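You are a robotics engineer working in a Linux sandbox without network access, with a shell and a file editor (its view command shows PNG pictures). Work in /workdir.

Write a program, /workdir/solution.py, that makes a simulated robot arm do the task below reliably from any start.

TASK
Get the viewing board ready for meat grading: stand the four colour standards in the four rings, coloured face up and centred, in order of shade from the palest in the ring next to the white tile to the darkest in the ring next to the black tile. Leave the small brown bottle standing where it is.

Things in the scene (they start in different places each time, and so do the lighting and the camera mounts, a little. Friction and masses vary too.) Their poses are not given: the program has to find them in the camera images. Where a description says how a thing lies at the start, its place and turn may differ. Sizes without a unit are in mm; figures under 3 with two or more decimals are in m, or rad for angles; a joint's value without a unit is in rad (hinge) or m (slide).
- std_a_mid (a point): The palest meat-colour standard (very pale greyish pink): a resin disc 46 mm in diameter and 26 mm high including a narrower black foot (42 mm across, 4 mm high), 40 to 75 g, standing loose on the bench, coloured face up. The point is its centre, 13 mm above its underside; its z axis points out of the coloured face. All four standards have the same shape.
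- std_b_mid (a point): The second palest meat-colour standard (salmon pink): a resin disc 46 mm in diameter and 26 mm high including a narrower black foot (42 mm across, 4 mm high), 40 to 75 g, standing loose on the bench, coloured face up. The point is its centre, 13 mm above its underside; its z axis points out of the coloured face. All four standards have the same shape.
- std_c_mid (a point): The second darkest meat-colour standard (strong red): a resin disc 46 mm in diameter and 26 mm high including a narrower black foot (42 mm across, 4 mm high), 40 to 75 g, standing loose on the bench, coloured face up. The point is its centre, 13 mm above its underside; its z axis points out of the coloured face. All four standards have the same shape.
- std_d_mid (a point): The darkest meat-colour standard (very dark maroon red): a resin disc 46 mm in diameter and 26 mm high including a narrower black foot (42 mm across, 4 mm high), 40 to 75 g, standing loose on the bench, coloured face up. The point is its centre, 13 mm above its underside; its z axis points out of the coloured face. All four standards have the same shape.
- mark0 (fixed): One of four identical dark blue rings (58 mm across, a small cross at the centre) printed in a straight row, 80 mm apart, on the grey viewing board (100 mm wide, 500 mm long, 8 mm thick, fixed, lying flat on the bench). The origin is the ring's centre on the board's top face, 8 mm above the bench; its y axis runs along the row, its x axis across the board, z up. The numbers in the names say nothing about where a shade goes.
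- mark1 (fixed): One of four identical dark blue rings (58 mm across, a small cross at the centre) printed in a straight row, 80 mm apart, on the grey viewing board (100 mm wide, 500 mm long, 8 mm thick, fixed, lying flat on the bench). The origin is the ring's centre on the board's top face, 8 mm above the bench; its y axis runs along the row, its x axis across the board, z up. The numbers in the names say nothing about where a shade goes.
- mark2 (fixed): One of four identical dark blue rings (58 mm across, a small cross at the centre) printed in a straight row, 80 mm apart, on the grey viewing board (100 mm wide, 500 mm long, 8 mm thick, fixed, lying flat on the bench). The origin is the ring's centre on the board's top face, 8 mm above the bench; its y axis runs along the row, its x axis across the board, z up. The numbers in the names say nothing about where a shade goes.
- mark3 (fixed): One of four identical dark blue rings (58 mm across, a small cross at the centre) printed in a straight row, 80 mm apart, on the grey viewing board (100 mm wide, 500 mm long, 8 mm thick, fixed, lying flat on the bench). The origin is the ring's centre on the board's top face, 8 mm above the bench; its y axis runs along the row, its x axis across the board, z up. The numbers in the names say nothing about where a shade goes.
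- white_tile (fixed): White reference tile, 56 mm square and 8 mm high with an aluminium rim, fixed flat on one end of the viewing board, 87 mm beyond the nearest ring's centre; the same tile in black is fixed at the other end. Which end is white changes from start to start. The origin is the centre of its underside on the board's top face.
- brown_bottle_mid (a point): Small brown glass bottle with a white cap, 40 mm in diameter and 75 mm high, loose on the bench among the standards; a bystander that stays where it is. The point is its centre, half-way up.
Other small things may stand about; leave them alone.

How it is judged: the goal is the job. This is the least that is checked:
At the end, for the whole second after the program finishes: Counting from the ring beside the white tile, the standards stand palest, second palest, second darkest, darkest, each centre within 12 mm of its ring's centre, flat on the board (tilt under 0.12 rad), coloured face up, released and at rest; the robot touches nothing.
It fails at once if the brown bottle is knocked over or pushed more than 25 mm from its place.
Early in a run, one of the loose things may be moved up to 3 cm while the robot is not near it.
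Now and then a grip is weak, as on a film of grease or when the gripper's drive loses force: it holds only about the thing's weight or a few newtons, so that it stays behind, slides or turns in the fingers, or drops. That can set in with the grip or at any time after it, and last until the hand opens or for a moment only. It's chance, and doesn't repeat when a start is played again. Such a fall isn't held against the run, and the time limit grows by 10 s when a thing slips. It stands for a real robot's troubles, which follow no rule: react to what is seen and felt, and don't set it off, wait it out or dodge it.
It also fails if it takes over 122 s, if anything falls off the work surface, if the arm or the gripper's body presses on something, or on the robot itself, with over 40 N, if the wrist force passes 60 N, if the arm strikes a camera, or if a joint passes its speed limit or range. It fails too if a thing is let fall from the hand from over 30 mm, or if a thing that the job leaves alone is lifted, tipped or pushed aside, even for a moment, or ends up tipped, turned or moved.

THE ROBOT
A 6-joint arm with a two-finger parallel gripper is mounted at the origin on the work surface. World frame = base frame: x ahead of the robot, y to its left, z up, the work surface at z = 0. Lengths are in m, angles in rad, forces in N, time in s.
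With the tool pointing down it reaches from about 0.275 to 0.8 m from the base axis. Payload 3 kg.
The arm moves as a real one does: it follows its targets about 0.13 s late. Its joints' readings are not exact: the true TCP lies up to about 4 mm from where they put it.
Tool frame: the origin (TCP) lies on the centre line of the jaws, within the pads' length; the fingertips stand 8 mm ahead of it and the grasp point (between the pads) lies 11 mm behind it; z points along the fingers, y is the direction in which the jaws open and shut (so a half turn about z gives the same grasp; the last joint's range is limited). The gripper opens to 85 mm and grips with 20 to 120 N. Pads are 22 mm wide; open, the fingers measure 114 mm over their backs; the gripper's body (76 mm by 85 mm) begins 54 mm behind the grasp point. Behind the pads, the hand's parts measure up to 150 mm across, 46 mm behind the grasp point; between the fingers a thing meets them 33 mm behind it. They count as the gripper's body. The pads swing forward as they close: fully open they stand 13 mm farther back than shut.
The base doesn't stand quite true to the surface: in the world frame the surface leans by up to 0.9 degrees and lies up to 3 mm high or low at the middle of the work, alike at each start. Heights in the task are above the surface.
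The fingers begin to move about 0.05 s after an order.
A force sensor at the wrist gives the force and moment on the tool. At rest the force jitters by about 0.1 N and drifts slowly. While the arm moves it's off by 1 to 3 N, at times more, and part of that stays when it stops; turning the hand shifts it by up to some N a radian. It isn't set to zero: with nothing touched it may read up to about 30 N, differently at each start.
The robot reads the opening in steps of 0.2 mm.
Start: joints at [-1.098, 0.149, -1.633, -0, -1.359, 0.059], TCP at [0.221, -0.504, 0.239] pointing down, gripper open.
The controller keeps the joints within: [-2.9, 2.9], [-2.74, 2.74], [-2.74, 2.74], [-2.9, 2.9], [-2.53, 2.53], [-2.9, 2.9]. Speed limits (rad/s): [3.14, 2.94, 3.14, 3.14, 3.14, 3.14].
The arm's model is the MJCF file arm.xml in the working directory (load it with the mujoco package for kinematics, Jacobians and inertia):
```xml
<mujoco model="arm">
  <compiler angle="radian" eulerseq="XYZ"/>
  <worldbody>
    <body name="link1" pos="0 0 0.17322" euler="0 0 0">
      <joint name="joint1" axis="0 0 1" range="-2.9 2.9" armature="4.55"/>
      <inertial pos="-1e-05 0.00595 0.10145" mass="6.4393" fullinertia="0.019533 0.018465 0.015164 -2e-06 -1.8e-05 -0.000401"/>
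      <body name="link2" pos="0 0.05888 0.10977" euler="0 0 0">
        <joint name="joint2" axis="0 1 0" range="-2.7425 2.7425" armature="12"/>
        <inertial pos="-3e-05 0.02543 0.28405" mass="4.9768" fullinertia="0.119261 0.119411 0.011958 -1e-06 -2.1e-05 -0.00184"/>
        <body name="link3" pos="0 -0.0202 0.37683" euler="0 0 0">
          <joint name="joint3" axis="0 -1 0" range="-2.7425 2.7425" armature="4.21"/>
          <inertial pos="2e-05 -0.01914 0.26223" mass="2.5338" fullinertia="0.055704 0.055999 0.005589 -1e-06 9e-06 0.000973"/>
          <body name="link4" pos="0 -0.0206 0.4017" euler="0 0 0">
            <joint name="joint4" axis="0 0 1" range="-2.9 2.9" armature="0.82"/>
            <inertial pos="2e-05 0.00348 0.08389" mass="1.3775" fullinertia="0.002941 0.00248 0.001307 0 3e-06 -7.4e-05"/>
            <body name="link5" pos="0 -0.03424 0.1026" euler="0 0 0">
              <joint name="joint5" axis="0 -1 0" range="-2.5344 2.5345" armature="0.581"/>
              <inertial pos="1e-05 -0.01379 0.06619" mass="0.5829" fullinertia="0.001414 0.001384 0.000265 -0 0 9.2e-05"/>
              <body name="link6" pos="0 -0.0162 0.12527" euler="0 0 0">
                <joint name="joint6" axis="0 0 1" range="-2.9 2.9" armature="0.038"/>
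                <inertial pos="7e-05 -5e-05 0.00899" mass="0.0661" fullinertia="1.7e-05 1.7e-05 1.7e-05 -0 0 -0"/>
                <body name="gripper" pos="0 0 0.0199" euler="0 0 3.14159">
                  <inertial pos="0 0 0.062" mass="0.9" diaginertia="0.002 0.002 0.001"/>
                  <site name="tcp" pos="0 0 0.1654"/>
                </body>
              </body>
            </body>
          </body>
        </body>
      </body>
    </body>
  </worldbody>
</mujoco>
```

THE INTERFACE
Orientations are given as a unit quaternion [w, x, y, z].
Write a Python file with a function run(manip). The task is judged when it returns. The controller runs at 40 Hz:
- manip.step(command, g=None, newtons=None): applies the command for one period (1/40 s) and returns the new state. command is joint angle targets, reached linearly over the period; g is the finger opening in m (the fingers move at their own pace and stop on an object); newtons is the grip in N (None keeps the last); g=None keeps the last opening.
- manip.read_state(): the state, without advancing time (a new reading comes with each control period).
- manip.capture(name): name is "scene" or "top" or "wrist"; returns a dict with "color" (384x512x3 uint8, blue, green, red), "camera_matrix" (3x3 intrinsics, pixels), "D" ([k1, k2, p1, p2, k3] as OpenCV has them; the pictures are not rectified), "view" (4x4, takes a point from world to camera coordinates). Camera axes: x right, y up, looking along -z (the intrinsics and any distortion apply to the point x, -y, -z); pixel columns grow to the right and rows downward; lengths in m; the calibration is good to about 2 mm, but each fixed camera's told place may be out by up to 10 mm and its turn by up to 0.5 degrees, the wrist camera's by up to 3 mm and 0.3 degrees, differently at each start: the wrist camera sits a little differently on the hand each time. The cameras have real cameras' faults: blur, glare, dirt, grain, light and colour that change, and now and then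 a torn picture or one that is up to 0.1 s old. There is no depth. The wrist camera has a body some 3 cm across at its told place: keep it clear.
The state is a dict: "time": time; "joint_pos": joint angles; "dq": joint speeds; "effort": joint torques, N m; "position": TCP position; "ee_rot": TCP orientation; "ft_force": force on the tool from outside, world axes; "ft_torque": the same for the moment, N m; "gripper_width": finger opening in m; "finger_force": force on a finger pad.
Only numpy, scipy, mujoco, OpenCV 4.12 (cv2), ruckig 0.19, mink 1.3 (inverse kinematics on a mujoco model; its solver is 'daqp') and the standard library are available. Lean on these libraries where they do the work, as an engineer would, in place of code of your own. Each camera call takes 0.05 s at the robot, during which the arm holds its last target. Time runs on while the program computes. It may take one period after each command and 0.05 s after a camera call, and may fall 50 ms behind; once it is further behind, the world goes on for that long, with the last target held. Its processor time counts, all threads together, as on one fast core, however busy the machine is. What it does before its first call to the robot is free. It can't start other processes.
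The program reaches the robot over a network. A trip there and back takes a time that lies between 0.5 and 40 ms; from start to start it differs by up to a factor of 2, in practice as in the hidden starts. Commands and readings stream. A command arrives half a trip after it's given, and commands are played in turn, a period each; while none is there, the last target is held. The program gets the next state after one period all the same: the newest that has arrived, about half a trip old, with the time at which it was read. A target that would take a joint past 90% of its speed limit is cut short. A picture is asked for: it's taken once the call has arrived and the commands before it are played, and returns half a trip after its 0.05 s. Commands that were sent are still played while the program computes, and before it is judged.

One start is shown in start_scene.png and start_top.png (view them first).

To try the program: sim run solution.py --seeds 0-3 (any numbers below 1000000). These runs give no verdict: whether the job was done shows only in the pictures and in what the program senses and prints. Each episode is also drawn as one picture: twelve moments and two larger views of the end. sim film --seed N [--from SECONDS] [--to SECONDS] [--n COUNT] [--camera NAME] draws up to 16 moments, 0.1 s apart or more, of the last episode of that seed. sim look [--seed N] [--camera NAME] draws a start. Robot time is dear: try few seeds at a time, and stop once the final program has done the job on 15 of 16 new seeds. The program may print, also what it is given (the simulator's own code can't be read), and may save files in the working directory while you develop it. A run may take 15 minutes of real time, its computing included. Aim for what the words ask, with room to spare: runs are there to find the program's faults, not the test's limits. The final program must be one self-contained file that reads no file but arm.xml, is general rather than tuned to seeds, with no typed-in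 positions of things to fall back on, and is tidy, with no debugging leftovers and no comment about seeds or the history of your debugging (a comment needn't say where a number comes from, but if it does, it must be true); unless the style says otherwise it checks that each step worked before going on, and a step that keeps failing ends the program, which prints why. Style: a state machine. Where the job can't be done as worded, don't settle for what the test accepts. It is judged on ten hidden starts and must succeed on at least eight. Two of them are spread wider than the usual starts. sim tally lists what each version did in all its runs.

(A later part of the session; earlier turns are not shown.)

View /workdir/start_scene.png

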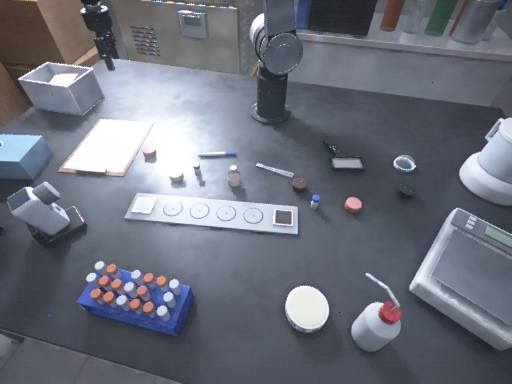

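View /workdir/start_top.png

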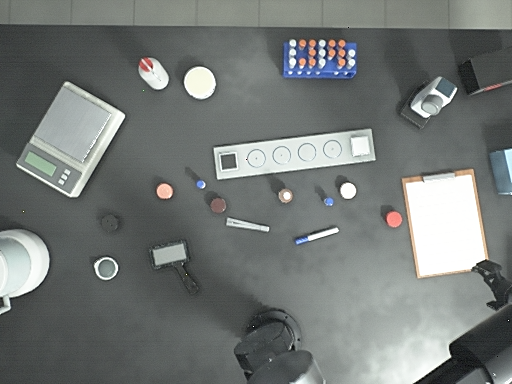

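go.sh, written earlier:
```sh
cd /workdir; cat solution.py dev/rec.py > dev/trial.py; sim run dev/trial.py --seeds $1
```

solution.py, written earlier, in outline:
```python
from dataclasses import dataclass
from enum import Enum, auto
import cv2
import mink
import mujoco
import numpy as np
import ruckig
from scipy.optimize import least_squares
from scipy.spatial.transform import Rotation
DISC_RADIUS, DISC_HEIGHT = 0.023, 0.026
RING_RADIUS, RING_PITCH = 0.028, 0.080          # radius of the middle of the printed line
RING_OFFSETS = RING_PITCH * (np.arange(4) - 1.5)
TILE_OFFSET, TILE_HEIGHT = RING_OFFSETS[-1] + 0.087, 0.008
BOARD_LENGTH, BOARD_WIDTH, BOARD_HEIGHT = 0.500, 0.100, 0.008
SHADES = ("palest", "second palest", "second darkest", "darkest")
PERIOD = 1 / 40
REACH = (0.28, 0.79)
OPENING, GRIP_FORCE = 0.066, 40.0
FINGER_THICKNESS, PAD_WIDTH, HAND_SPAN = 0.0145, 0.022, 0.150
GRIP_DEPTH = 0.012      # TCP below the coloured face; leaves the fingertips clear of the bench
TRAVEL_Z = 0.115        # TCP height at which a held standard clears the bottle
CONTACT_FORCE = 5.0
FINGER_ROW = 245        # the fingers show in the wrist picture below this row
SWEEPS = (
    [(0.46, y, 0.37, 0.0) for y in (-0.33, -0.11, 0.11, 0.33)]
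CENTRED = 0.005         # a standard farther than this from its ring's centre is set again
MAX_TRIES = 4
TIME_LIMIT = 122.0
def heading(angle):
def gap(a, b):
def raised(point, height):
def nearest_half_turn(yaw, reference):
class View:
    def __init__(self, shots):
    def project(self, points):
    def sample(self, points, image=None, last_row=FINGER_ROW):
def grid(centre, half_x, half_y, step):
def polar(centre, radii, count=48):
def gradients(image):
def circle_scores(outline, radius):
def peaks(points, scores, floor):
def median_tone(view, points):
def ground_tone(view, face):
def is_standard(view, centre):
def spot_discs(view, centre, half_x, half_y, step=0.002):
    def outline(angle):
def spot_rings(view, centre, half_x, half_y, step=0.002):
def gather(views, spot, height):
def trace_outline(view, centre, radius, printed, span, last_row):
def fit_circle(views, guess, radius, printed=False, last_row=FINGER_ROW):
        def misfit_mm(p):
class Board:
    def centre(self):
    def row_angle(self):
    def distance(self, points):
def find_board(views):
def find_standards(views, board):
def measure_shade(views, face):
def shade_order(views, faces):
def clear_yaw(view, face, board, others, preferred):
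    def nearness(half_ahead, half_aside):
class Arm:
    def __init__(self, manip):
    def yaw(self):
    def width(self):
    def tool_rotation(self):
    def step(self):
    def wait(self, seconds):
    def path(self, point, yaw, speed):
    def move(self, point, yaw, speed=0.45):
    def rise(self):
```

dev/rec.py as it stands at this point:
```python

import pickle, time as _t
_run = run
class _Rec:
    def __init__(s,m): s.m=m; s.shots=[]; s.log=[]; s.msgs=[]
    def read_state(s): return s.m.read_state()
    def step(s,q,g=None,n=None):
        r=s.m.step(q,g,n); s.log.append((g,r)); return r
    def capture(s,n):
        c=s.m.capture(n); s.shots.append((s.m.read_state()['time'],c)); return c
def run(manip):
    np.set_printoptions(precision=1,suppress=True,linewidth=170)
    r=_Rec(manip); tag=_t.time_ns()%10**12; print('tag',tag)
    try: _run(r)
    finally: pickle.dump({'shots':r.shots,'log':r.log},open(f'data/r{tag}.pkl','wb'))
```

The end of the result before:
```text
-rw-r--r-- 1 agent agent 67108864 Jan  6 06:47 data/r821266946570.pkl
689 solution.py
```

```bash
cd /workdir; cat > dev/rec.py <<'E'

import pickle, time as _t
_run = run
_views=[]
_look=Arm.look
def _l(self):
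    v=_look(self); _views.append((self.state['time'],dict(color=v.colour,camera_matrix=v.matrix,D=v.distortion,view=v.from_world))); return v
Arm.look=_l
class _Rec:
    def __init__(s,m): s.m=m; s.log=[]
    def read_state(s): return s.m.read_state()
    def step(s,q,g=None,n=None):
        r=s.m.step(q,g,n); s.log.append([r['time'],*r['position'],*r['ft_force'],r['gripper_width'],r['finger_force'],-1 if g is None else g]); return r
    def capture(s,n): return s.m.capture(n)
def run(manip):
    np.set_printoptions(precision=1,suppress=True,linewidth=170)
    r=_Rec(manip); tag=_t.time_ns()%10**12; print('tag',tag)
    try: _run(r)
    finally: pickle.dump({'views':_views[:100],'log':np.array(r.log)},open(f'data/r{tag}.pkl','wb'))
E
cat > dev/t3.py <<'E'
import sys,pickle; sys.path.insert(0,'.')
from solution import *
u=pickle._Unpickler(open('data/r821266946570.pkl','rb'))
try: u.load()
except Exception as e: pass
shots=[x for st in u.metastack+[u.stack] for x in st if isinstance(x,tuple) and len(x)==2 and isinstance(x[1],dict)]
views=[]
for i in range(0,len(shots)-2,3):
    v=View([s[1] for s in shots[i:i+3]]); views.append((shots[i][0],dict(color=v.colour,camera_matrix=v.matrix,D=v.distortion,view=v.from_world)))
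pickle.dump({'views':views},open('data/r6.pkl','wb'))
E
python dev/t3.py; rm data/r821266946570.pkl
cat > dev/show.py <<'E'
import sys,pickle; sys.path.insert(0,'.')
from solution import *
def load(tag):
    d=pickle.load(open(f'data/r{tag}.pkl','rb')); d['V']=[View([v]*3) for t,v in d['views']]; return d
if __name__=='__main__':
    d=load(sys.argv[1]); a,b=int(sys.argv[2]),int(sys.argv[3]); ims=[]
    for i,(t,v) in list(enumerate(d['views']))[a:b]:
        im=v['color'].copy(); cv2.putText(im,f'{i} {t:.1f}',(5,20),0,.7,(0,255,255),2); ims.append(cv2.resize(im,(384,288),interpolation=cv2.INTER_AREA))
    while len(ims)%5: ims.append(ims[0]*0)
    cv2.imwrite('pics/show.png',np.vstack([np.hstack(ims[i:i+5]) for i in range(0,len(ims),5)]))
E
python dev/show.py 6 0 30
cat > dev/t4.py <<'E'
import sys; sys.path.insert(0,'dev')
from show import *
import solution as S
np.set_printoptions(precision=2,suppress=True,linewidth=170)
ls=S.least_squares; last={}
def lsq(*a,**k):
    r=ls(*a,**k); last['r']=r; return r
S.least_squares=lsq
for tag in sys.argv[1:]:
    V=load(tag)['V'][:7]; print(tag)
    b=find_board(V); print(b and b.rings[:,2]*1e3)
    for p,s in gather(V,spot_discs,b.centre[2]+.018):
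        c=fit_circle(V,p,DISC_RADIUS); r=last['r']
        print(p*1e3,round(float(s),2),r.x*1e3,'in %.2f'%np.mean(abs(r.fun[:-2])<1.2),c is not None and np.array(measure_shade(V,c)))
E
python dev/t4.py 6
```

View /workdir/pics/show.png

```text
Traceback (most recent call last):
  File "/workdir/dev/t3.py", line 9, in <module>
    v=View([s[1] for s in shots[i:i+3]]); views.append((shots[i][0],dict(color=v.colour,camera_matrix=v.matrix,D=v.distortion,view=v.from_world)))
  File "/workdir/solution.py", line 76, in __init__
    a, b, c = (shot["color"] for shot in shots)
    ^^^^^^^
  File "/workdir/solution.py", line 76, in <genexpr>
    a, b, c = (shot["color"] for shot in shots)
               ~~~~^^^^^^^^^
KeyError: 'color'
Traceback (most recent call last):
  File "/workdir/dev/show.py", line 6, in <module>
    d=load(sys.argv[1]); a,b=int(sys.argv[2]),int(sys.argv[3]); ims=[]
  File "/workdir/dev/show.py", line 4, in load
    d=pickle.load(open(f'data/r{tag}.pkl','rb')); d['V']=[View([v]*3) for t,v in d['views']]; return d
                  ~~~~^^^^^^^^^^^^^^^^^^^^^^^^^
FileNotFoundError: [Errno 2] No such file or directory: 'data/r6.pkl'
Traceback (most recent call last):
  File "/workdir/dev/t4.py", line 10, in <module>
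    V=load(tag)['V'][:7]; print(tag)
      ~~~~^^^^^
  File "/workdir/dev/show.py", line 4, in load
    d=pickle.load(open(f'data/r{tag}.pkl','rb')); d['V']=[View([v]*3) for t,v in d['views']]; return d
                  ~~~~^^^^^^^^^^^^^^^^^^^^^^^^^
FileNotFoundError: [Errno 2] No such file or directory: 'data/r6.pkl'
```

```text
The path /workdir/pics/show.png does not exist. Please provide a valid path.
```

```bash
cd /workdir; time sh dev/go.sh 6,9,11
```

```text
seed 6: ran (84.47 s, 1.12 s of it while the program computed)
  peaks (forces smoothed over 0.04 s; joint_speed as a share of its limit): {'wrist_N': 22.2, 'joint_speed': 0.7}
  printed:
    tag 124463363433
       held [ 1.4  0.4 12. ] ring [ 2.4  1.  -0. ]
       touch True [-0.   0.1 -1.7]
       check [ 0.   0.4 26. ]
    [ 35.3 s] second palest standard set 0.4 mm from its ring's centre
       held [ 2.2  1.  12.1] ring [ 2.7  1.  -0. ]
       touch True [-0.2  0.7 -1.4]
       check [ 0.3  0.8 26. ]
    [ 50.2 s] darkest standard set 0.9 mm from its ring's centre
       held [ 2.  -0.3 12.1] ring [ 2.7  0.9 -0. ]
       touch True [-0.  -0.2 -1.2]
       check [-0.4  0.4 26. ]
    [ 65.1 s] palest standard set 0.5 mm from its ring's centre
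       held [-2.4 -0.  12. ] ring [-1.9  0.7 -0. ]
       touch True [-0.1  0.  -1.4]
       check [-0.   1.2 26. ]
    [ 80.8 s] second darkest standard set 1.2 mm from its ring's centre
       final [-0.1 -0.  26. ]
       final [ 1.2  0.2 26. ]
       final [ 1.2  0.5 26. ]
       final [ 1.  -1.2 26. ]
    [ 82.7 s] done: the four standards stand in their rings, in order of shade
seed 9: ran (75.76 s, 0.46 s of it while the program computed)
  peaks (forces smoothed over 0.04 s; joint_speed as a share of its limit): {'wrist_N': 21.66, 'joint_speed': 0.7}
  printed:
    tag 125379551847
       held [-2.8  0.2 12. ] ring [-4.2  1.  -0. ]
       touch True [ 0.  -0.2 -1.9]
       check [-0.6 -0.7 26. ]
    [ 26.1 s] palest standard set 0.9 mm from its ring's centre
       held [ 1.2 -1.5 12.1] ring [ 1.6  3.1 -0. ]
       touch True [  0.4  -0.2 -10. ]
       check [ 2.2  2.4 26. ]
    [ 41.7 s] darkest standard set 3.3 mm from its ring's centre
       held [-2.3 -0.2 12.1] ring [-4.5  0.9 -0. ]
       touch True [ 0.   0.  -1.9]
       check [-1.1 -0.5 26. ]
    [ 56.6 s] second palest standard set 1.2 mm from its ring's centre
       held [ 2.4  0.3 12. ] ring [ 1.4  3.1 -0. ]
       touch True [-0.  -0.2 -1.1]
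       check [ 0.3  0.4 26. ]
    [ 72.1 s] second darkest standard set 0.5 mm from its ring's centre
       final [-0.1 -1.6 26. ]
       final [-0.3 -1.2 26. ]
       final [ 0. -0. 26.]
       final [ 1.9  2.  26. ]
    [ 74.0 s] done: the four standards stand in their rings, in order of shade
seed 11: ran (84.76 s, 0.63 s of it while the program computed)
  peaks (forces smoothed over 0.04 s; joint_speed as a share of its limit): {'wrist_N': 21.88, 'joint_speed': 0.67}
  printed:
    tag 124174339560
       held [ 1.7  0.1 12. ] ring [ 5.3  0.4 -0. ]
       touch True [ 0.1  0.2 -4.8]
       check [ 1.6  1.1 26. ]
    [ 35.7 s] darkest standard set 1.9 mm from its ring's centre
       held [-2.3 -2.1 12.1] ring [ 0.3  5.  -0. ]
       touch True [ 0.1 -0.  -2.2]
       check [-0.8  2.1 26. ]
    [ 50.7 s] second darkest standard set 2.3 mm from its ring's centre
       held [ 1.8  0.3 12. ] ring [ 4.8  0.6 -0. ]
       touch True [-0.1  0.1 -1.1]
       check [ 0.1  1.  26. ]
    [ 65.5 s] palest standard set 1.0 mm from its ring's centre
       held [-1.8 -1.5 12.1] ring [ 0.   5.3 -0. ]
       touch True [ 0.  -0.2 -1.9]
       check [-1.5  1.2 26. ]
    [ 81.0 s] second palest standard set 1.9 mm from its ring's centre
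       final [ 1.3 -1.  26. ]
       final [-0.6  1.  26. ]
       final [ 0.3  2.6 26. ]
       final [ 2.1  1.7 26. ]
    [ 83.0 s] done: the four standards stand in their rings, in order of shade
seed 6 drawn, picture: /workdir/pics/film_22_6.png
seed 9 drawn, picture: /workdir/pics/film_22_9.png
seed 11 drawn, picture: /workdir/pics/film_22_11.png
3 run

real	3m56.742s
user	0m0.075s
sys	0m0.017s
```

```bash
cd /workdir; python dev/t4.py 124463363433 125379551847 124174339560; python dev/show.py 125379551847 0 30
cat > dev/plot.py <<'E'
import sys,pickle,numpy as np,cv2
rows=[]
for tag in sys.argv[1:]:
    L=pickle.load(open(f'data/r{tag}.pkl','rb'))['log']; im=np.full((400,1900,3),255,'u1'); X=L[:,0]*1900/L[-1,0]
    for y,c in((L[:,3]*1500,(0,0,0)),((L[:,6]-L[0,6])*6+100,(0,0,255)),(L[:,7]*4000,(255,0,0)),(L[:,8]*5,(0,160,0))):
        cv2.polylines(im,[np.c_[X,399-y].astype('i4')],False,c)
    for t in range(0,int(L[-1,0]),10): cv2.putText(im,str(t),(int(t*1900/L[-1,0]),12),0,.4,(0,0,0))
    rows.append(im)
cv2.imwrite('pics/plot.png',np.vstack(rows))
E
python dev/plot.py 124463363433 125379551847 124174339560
```

View /workdir/pics/show.png

View /workdir/pics/plot.png

```text
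124463363433
[9.16 9.17 8.78 9.01]
[ 522.37 -295.07   27.03] 3.22 [ 522.32 -295.32   25.56   23.74] in 0.95 [3.05 1.02]
[ 496.65 -165.54   27.03] 2.16 [ 496.33 -166.11   24.49   22.59] in 0.89 [2.52 0.31]
[549.16 393.23  27.03] 2.16 [550.53 394.91  24.36  23.15] in 1.00 [3.15 0.47]
[452.01 232.87  27.03] 1.58 [452.68 235.02  24.8   22.93] in 0.68 False
[434.08 227.04  27.03] 0.84 [433.78 225.5   25.08  23.12] in 0.54 False
[426.08  27.04  27.03] 0.13 [429.16  34.31  35.92  20.29] in 0.70 False
125379551847
[7.56 7.96 8.   8.24]
[521.29  96.19  25.94] 2.86 [520.88  95.73  22.2   22.92] in 0.85 [2.58 0.3 ]
[ 426.75 -237.26   25.94] 1.85 [ 426.11 -237.8    24.5    22.89] in 1.00 [3.14 0.15]
[ 465.01 -104.13   25.94] 1.65 [ 463.97 -104.57   23.78   22.93] in 0.70 [3.17 0.49]
[411.93 357.8   25.94] 1.61 [411.17 358.38  21.44  24.05] in 1.00 [3.07 0.76]
[ 479.24 -125.69   25.94] 0.9 [ 479.42 -122.82   19.69   23.49] in 0.49 False
[449.24  -1.69  25.94] 0.13 [447.16  -0.15  33.53  20.45] in 0.74 False
124174339560
[5.75 6.12 6.85 7.11]
[517.63  49.18  24.46] 5.16 [517.26  48.99  21.32  23.66] in 0.75 [3.22 0.13]
[478.25 -39.14  24.46] 2.8 [475.96 -39.74  21.21  23.82] in 0.90 [3.07 1.07]
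[ 356.74 -360.26   24.46] 1.66 [ 356.97 -360.81   24.12   22.78] in 0.96 [3.18 0.53]
[425.24  24.31  24.46] 0.12 [421.91  31.03  34.26  20.54] in 0.52 False
```

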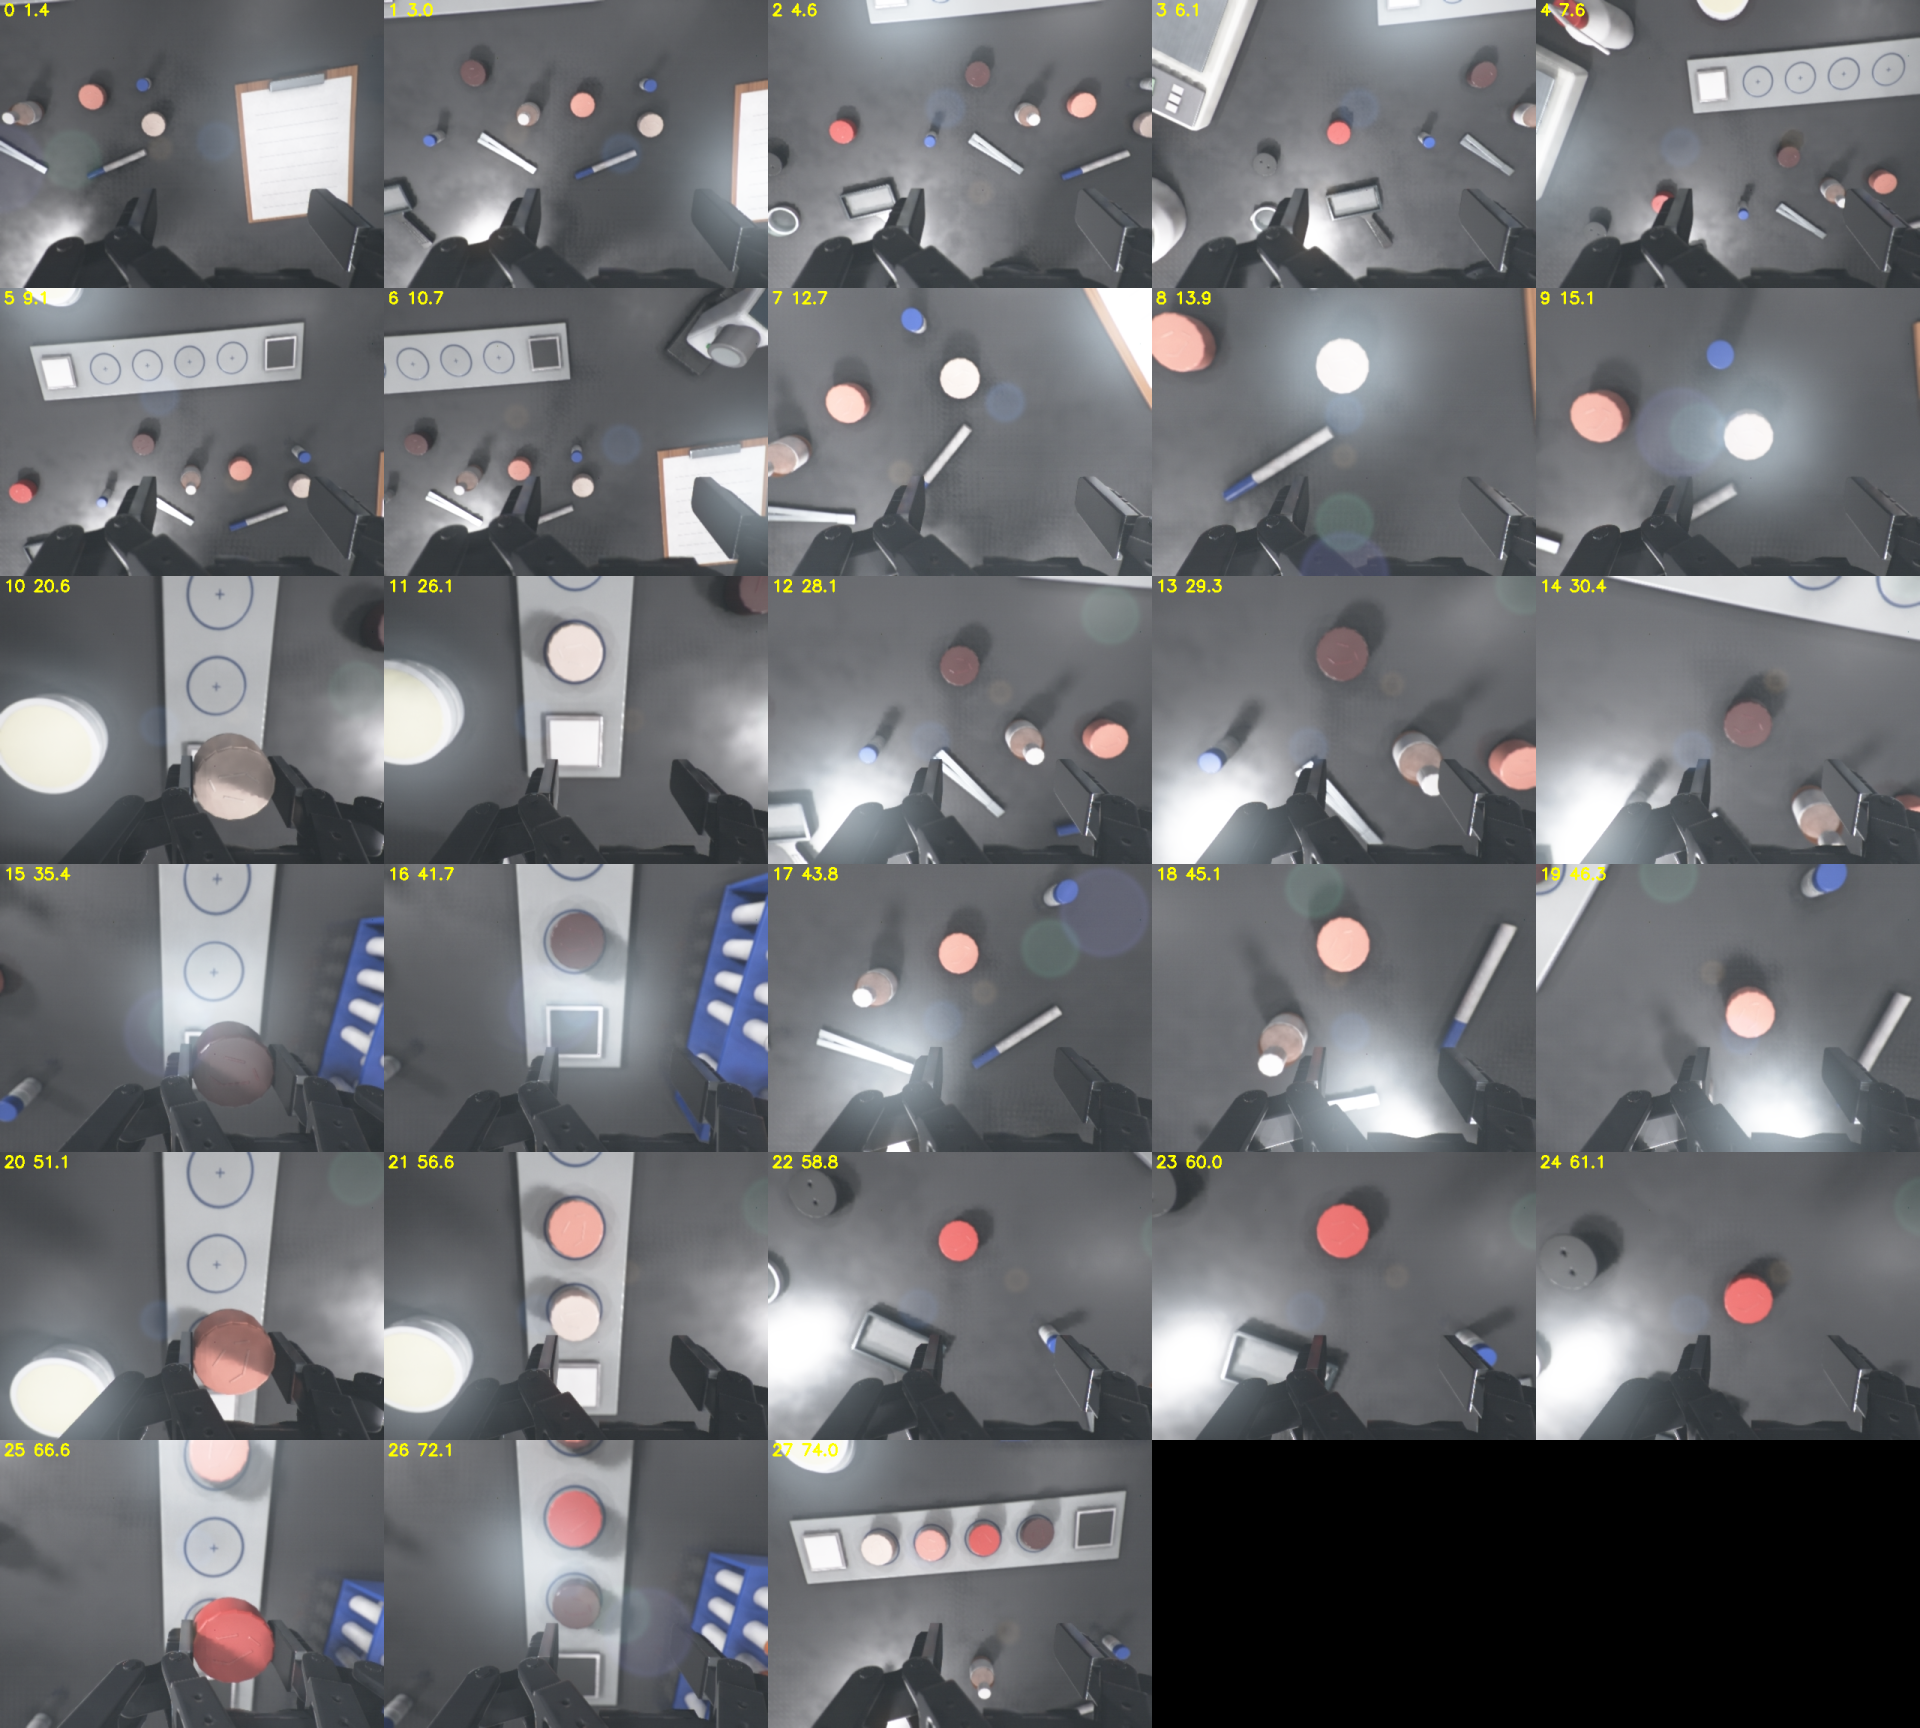

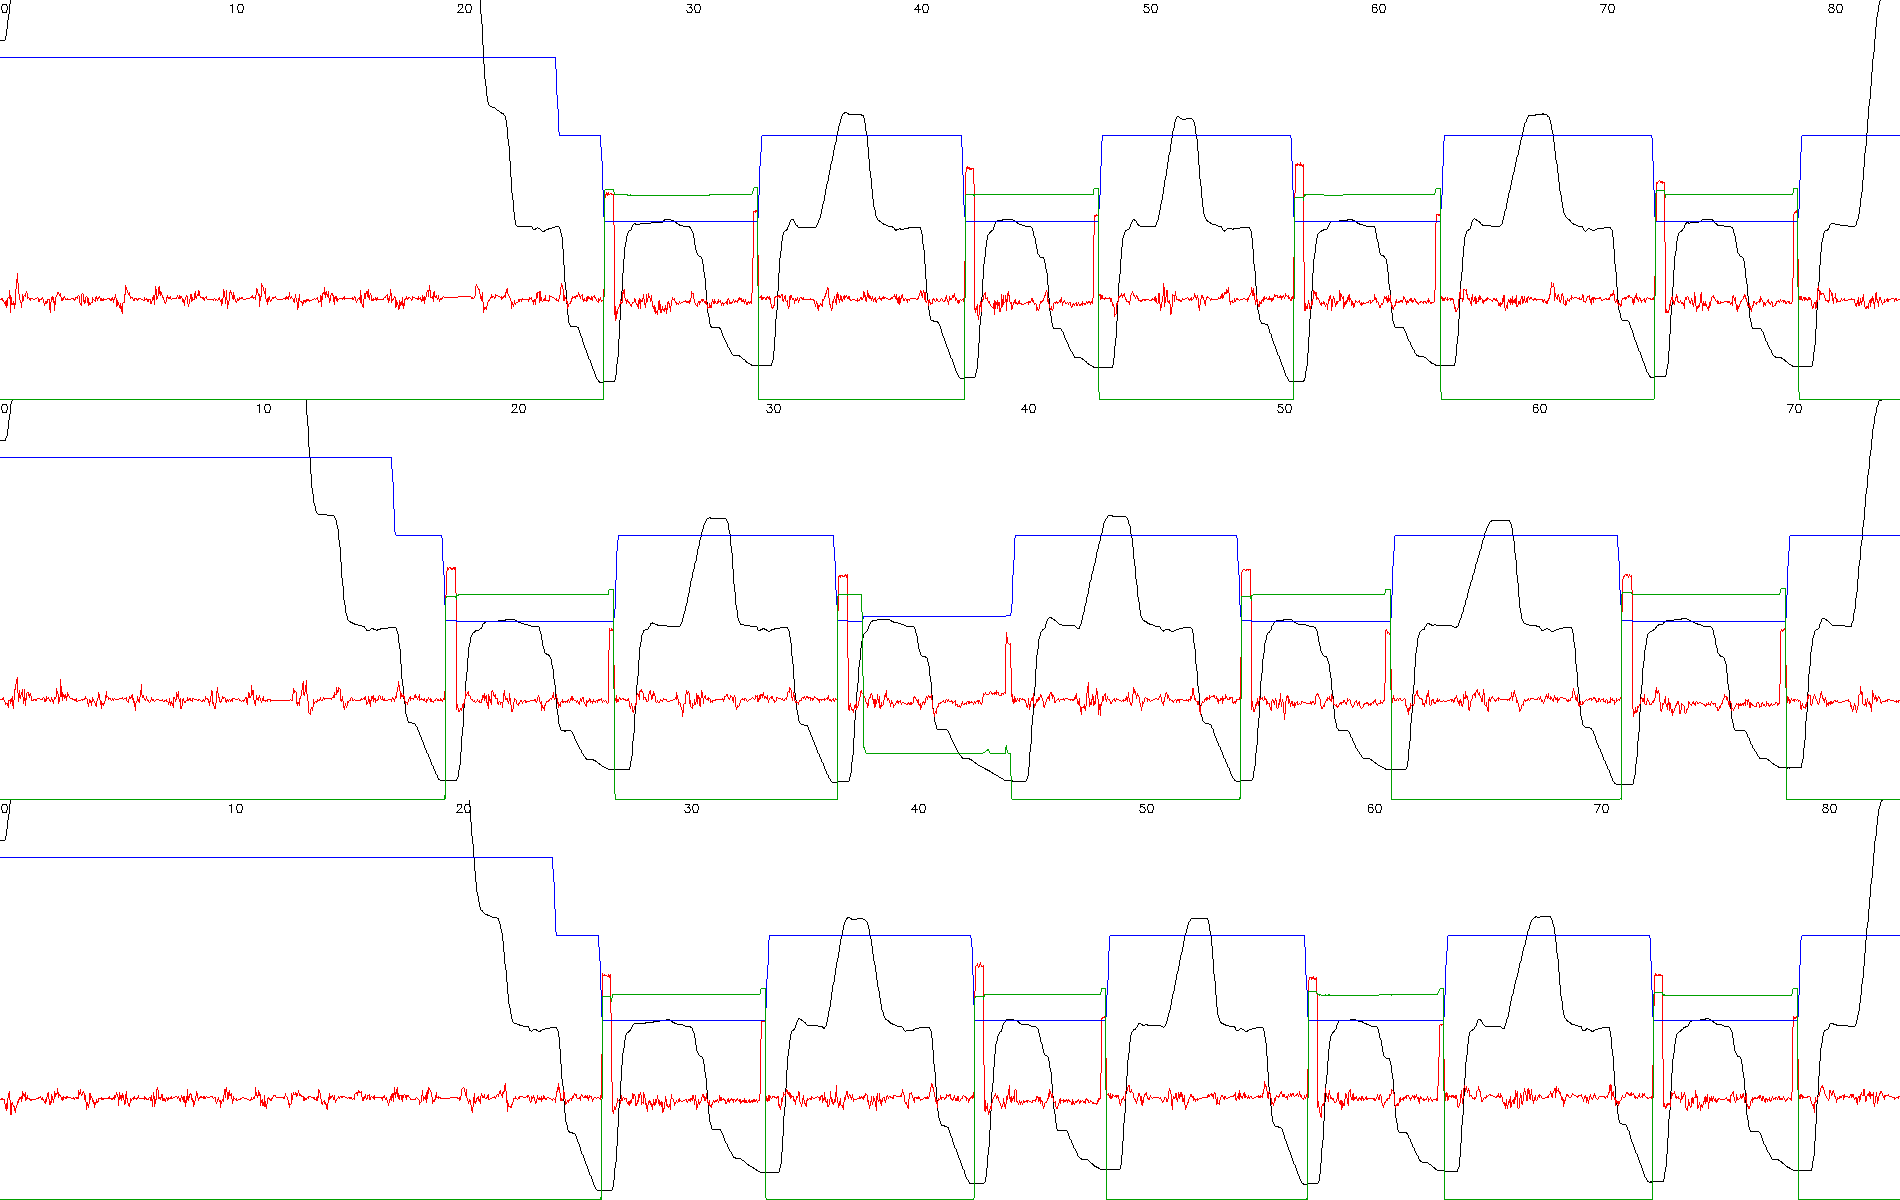

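```bash
cd /workdir; python dev/show.py 124174339560 0 20
cat > dev/t5.py <<'E'
import sys; sys.path.insert(0,'dev')
from show import *
np.set_printoptions(precision=2,suppress=True,linewidth=170)
L=load('124463363433')['log']
i=np.where((L[:,0]>32)&(L[:,6]-L[0,6]>5))[0][0]
print(np.c_[L[:,0],L[:,3]*1e3,L[:,6]-L[0,6],L[:,7]*1e3][i-6:i+16])
for tag in sys.argv[1:]:
    d=load(tag)
    for k,v in enumerate(d['V']):
        if v.eye[2]<.36:
            print(k,round(v.eye[2],2),[(round(gap(p,v.eye)*1e3),round(float(s),2)) for p,s in spot_discs(v,np.r_[v.eye[:2],.027],.13,.13)],end=' | ')
    print()
E
python dev/t5.py 124463363433 125379551847 124174339560
```

View /workdir/pics/show.png

```text
[[32.81 23.51 -0.81 44.45]
 [32.83 23.3  -0.49 44.45]
 [32.86 23.07 -0.36 44.45]
 [32.88 22.84 -0.73 44.45]
 [32.91 22.62 -0.52 44.45]
 [32.93 22.39  2.59 44.45]
 [32.96 22.32 10.92 44.45]
 [32.98 22.29 14.53 44.45]
 [33.01 22.29 14.57 44.45]
 [33.03 22.29 14.61 44.45]
 [33.06 22.29 14.34 44.45]
 [33.08 22.29 14.81 44.45]
 [33.11 22.29 14.75 44.45]
 [33.13 22.29 14.44 44.45]
 [33.16 22.29 14.38 44.45]
 [33.18 22.1   0.18 45.89]
 [33.21 22.11  0.57 49.23]
 [33.23 22.08  0.21 52.82]
 [33.26 22.08  0.17 56.4 ]
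 [33.28 22.09  0.48 59.99]
 [33.31 22.07 -0.05 63.57]
 [33.33 22.1   0.52 65.49]]
13 0.33 [(26, 0.97)] | 14 0.25 [(10, 0.97)] | 15 0.25 [(77, 0.96)] | 16 0.25 [] | 17 0.25 [(10, 0.96)] | 18 0.33 [(25, 0.89), (116, 0.57)] | 19 0.25 [(9, 0.89)] | 20 0.25 [(74, 0.8)] | 21 0.25 [] | 22 0.25 [(10, 0.9)] | 23 0.32 [(25, 0.94)] | 24 0.25 [(9, 0.95)] | 25 0.25 [(75, 0.91)] | 26 0.25 [] | 27 0.25 [(12, 0.95)] | 28 0.33 [(25, 0.98)] | 29 0.25 [(12, 0.98)] | 30 0.25 [(76, 0.92)] | 31 0.25 [] | 32 0.25 [(12, 0.97), (88, 0.69)] | 
7 0.32 [(27, 0.99)] | 8 0.25 [(8, 0.96)] | 9 0.25 [(74, 0.95), (127, 0.58)] | 10 0.25 [] | 11 0.25 [(8, 0.97)] | 12 0.32 [(25, 0.92)] | 13 0.25 [(10, 0.92)] | 14 0.25 [(74, 0.87)] | 15 0.25 [] | 16 0.25 [(8, 0.82)] | 17 0.32 [(25, 0.98), (116, 0.58)] | 18 0.25 [(11, 0.98)] | 19 0.25 [(77, 0.96)] | 20 0.25 [] | 21 0.25 [(8, 0.97), (88, 0.71)] | 22 0.32 [(24, 0.98)] | 23 0.25 [(10, 0.99)] | 24 0.25 [(74, 0.97)] | 25 0.25 [] | 26 0.25 [(10, 0.97)] | 
13 0.32 [(25, 0.9)] | 14 0.25 [(12, 0.88)] | 15 0.25 [(76, 0.75)] | 16 0.25 [] | 17 0.25 [(10, 0.93)] | 18 0.32 [(24, 0.98), (91, 0.97), (108, 0.64)] | 19 0.25 [(14, 0.98), (105, 0.7)] | 20 0.25 [(78, 0.97)] | 21 0.25 [] | 22 0.25 [(12, 0.98)] | 23 0.32 [(24, 0.98)] | 24 0.25 [(10, 0.97)] | 25 0.25 [(75, 0.98)] | 26 0.25 [] | 27 0.25 [(8, 0.94)] | 28 0.32 [(27, 0.98)] | 29 0.25 [(14, 0.97)] | 30 0.25 [(77, 0.97)] | 31 0.25 [] | 32 0.25 [(10, 0.96), (89, 0.61)] |
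```

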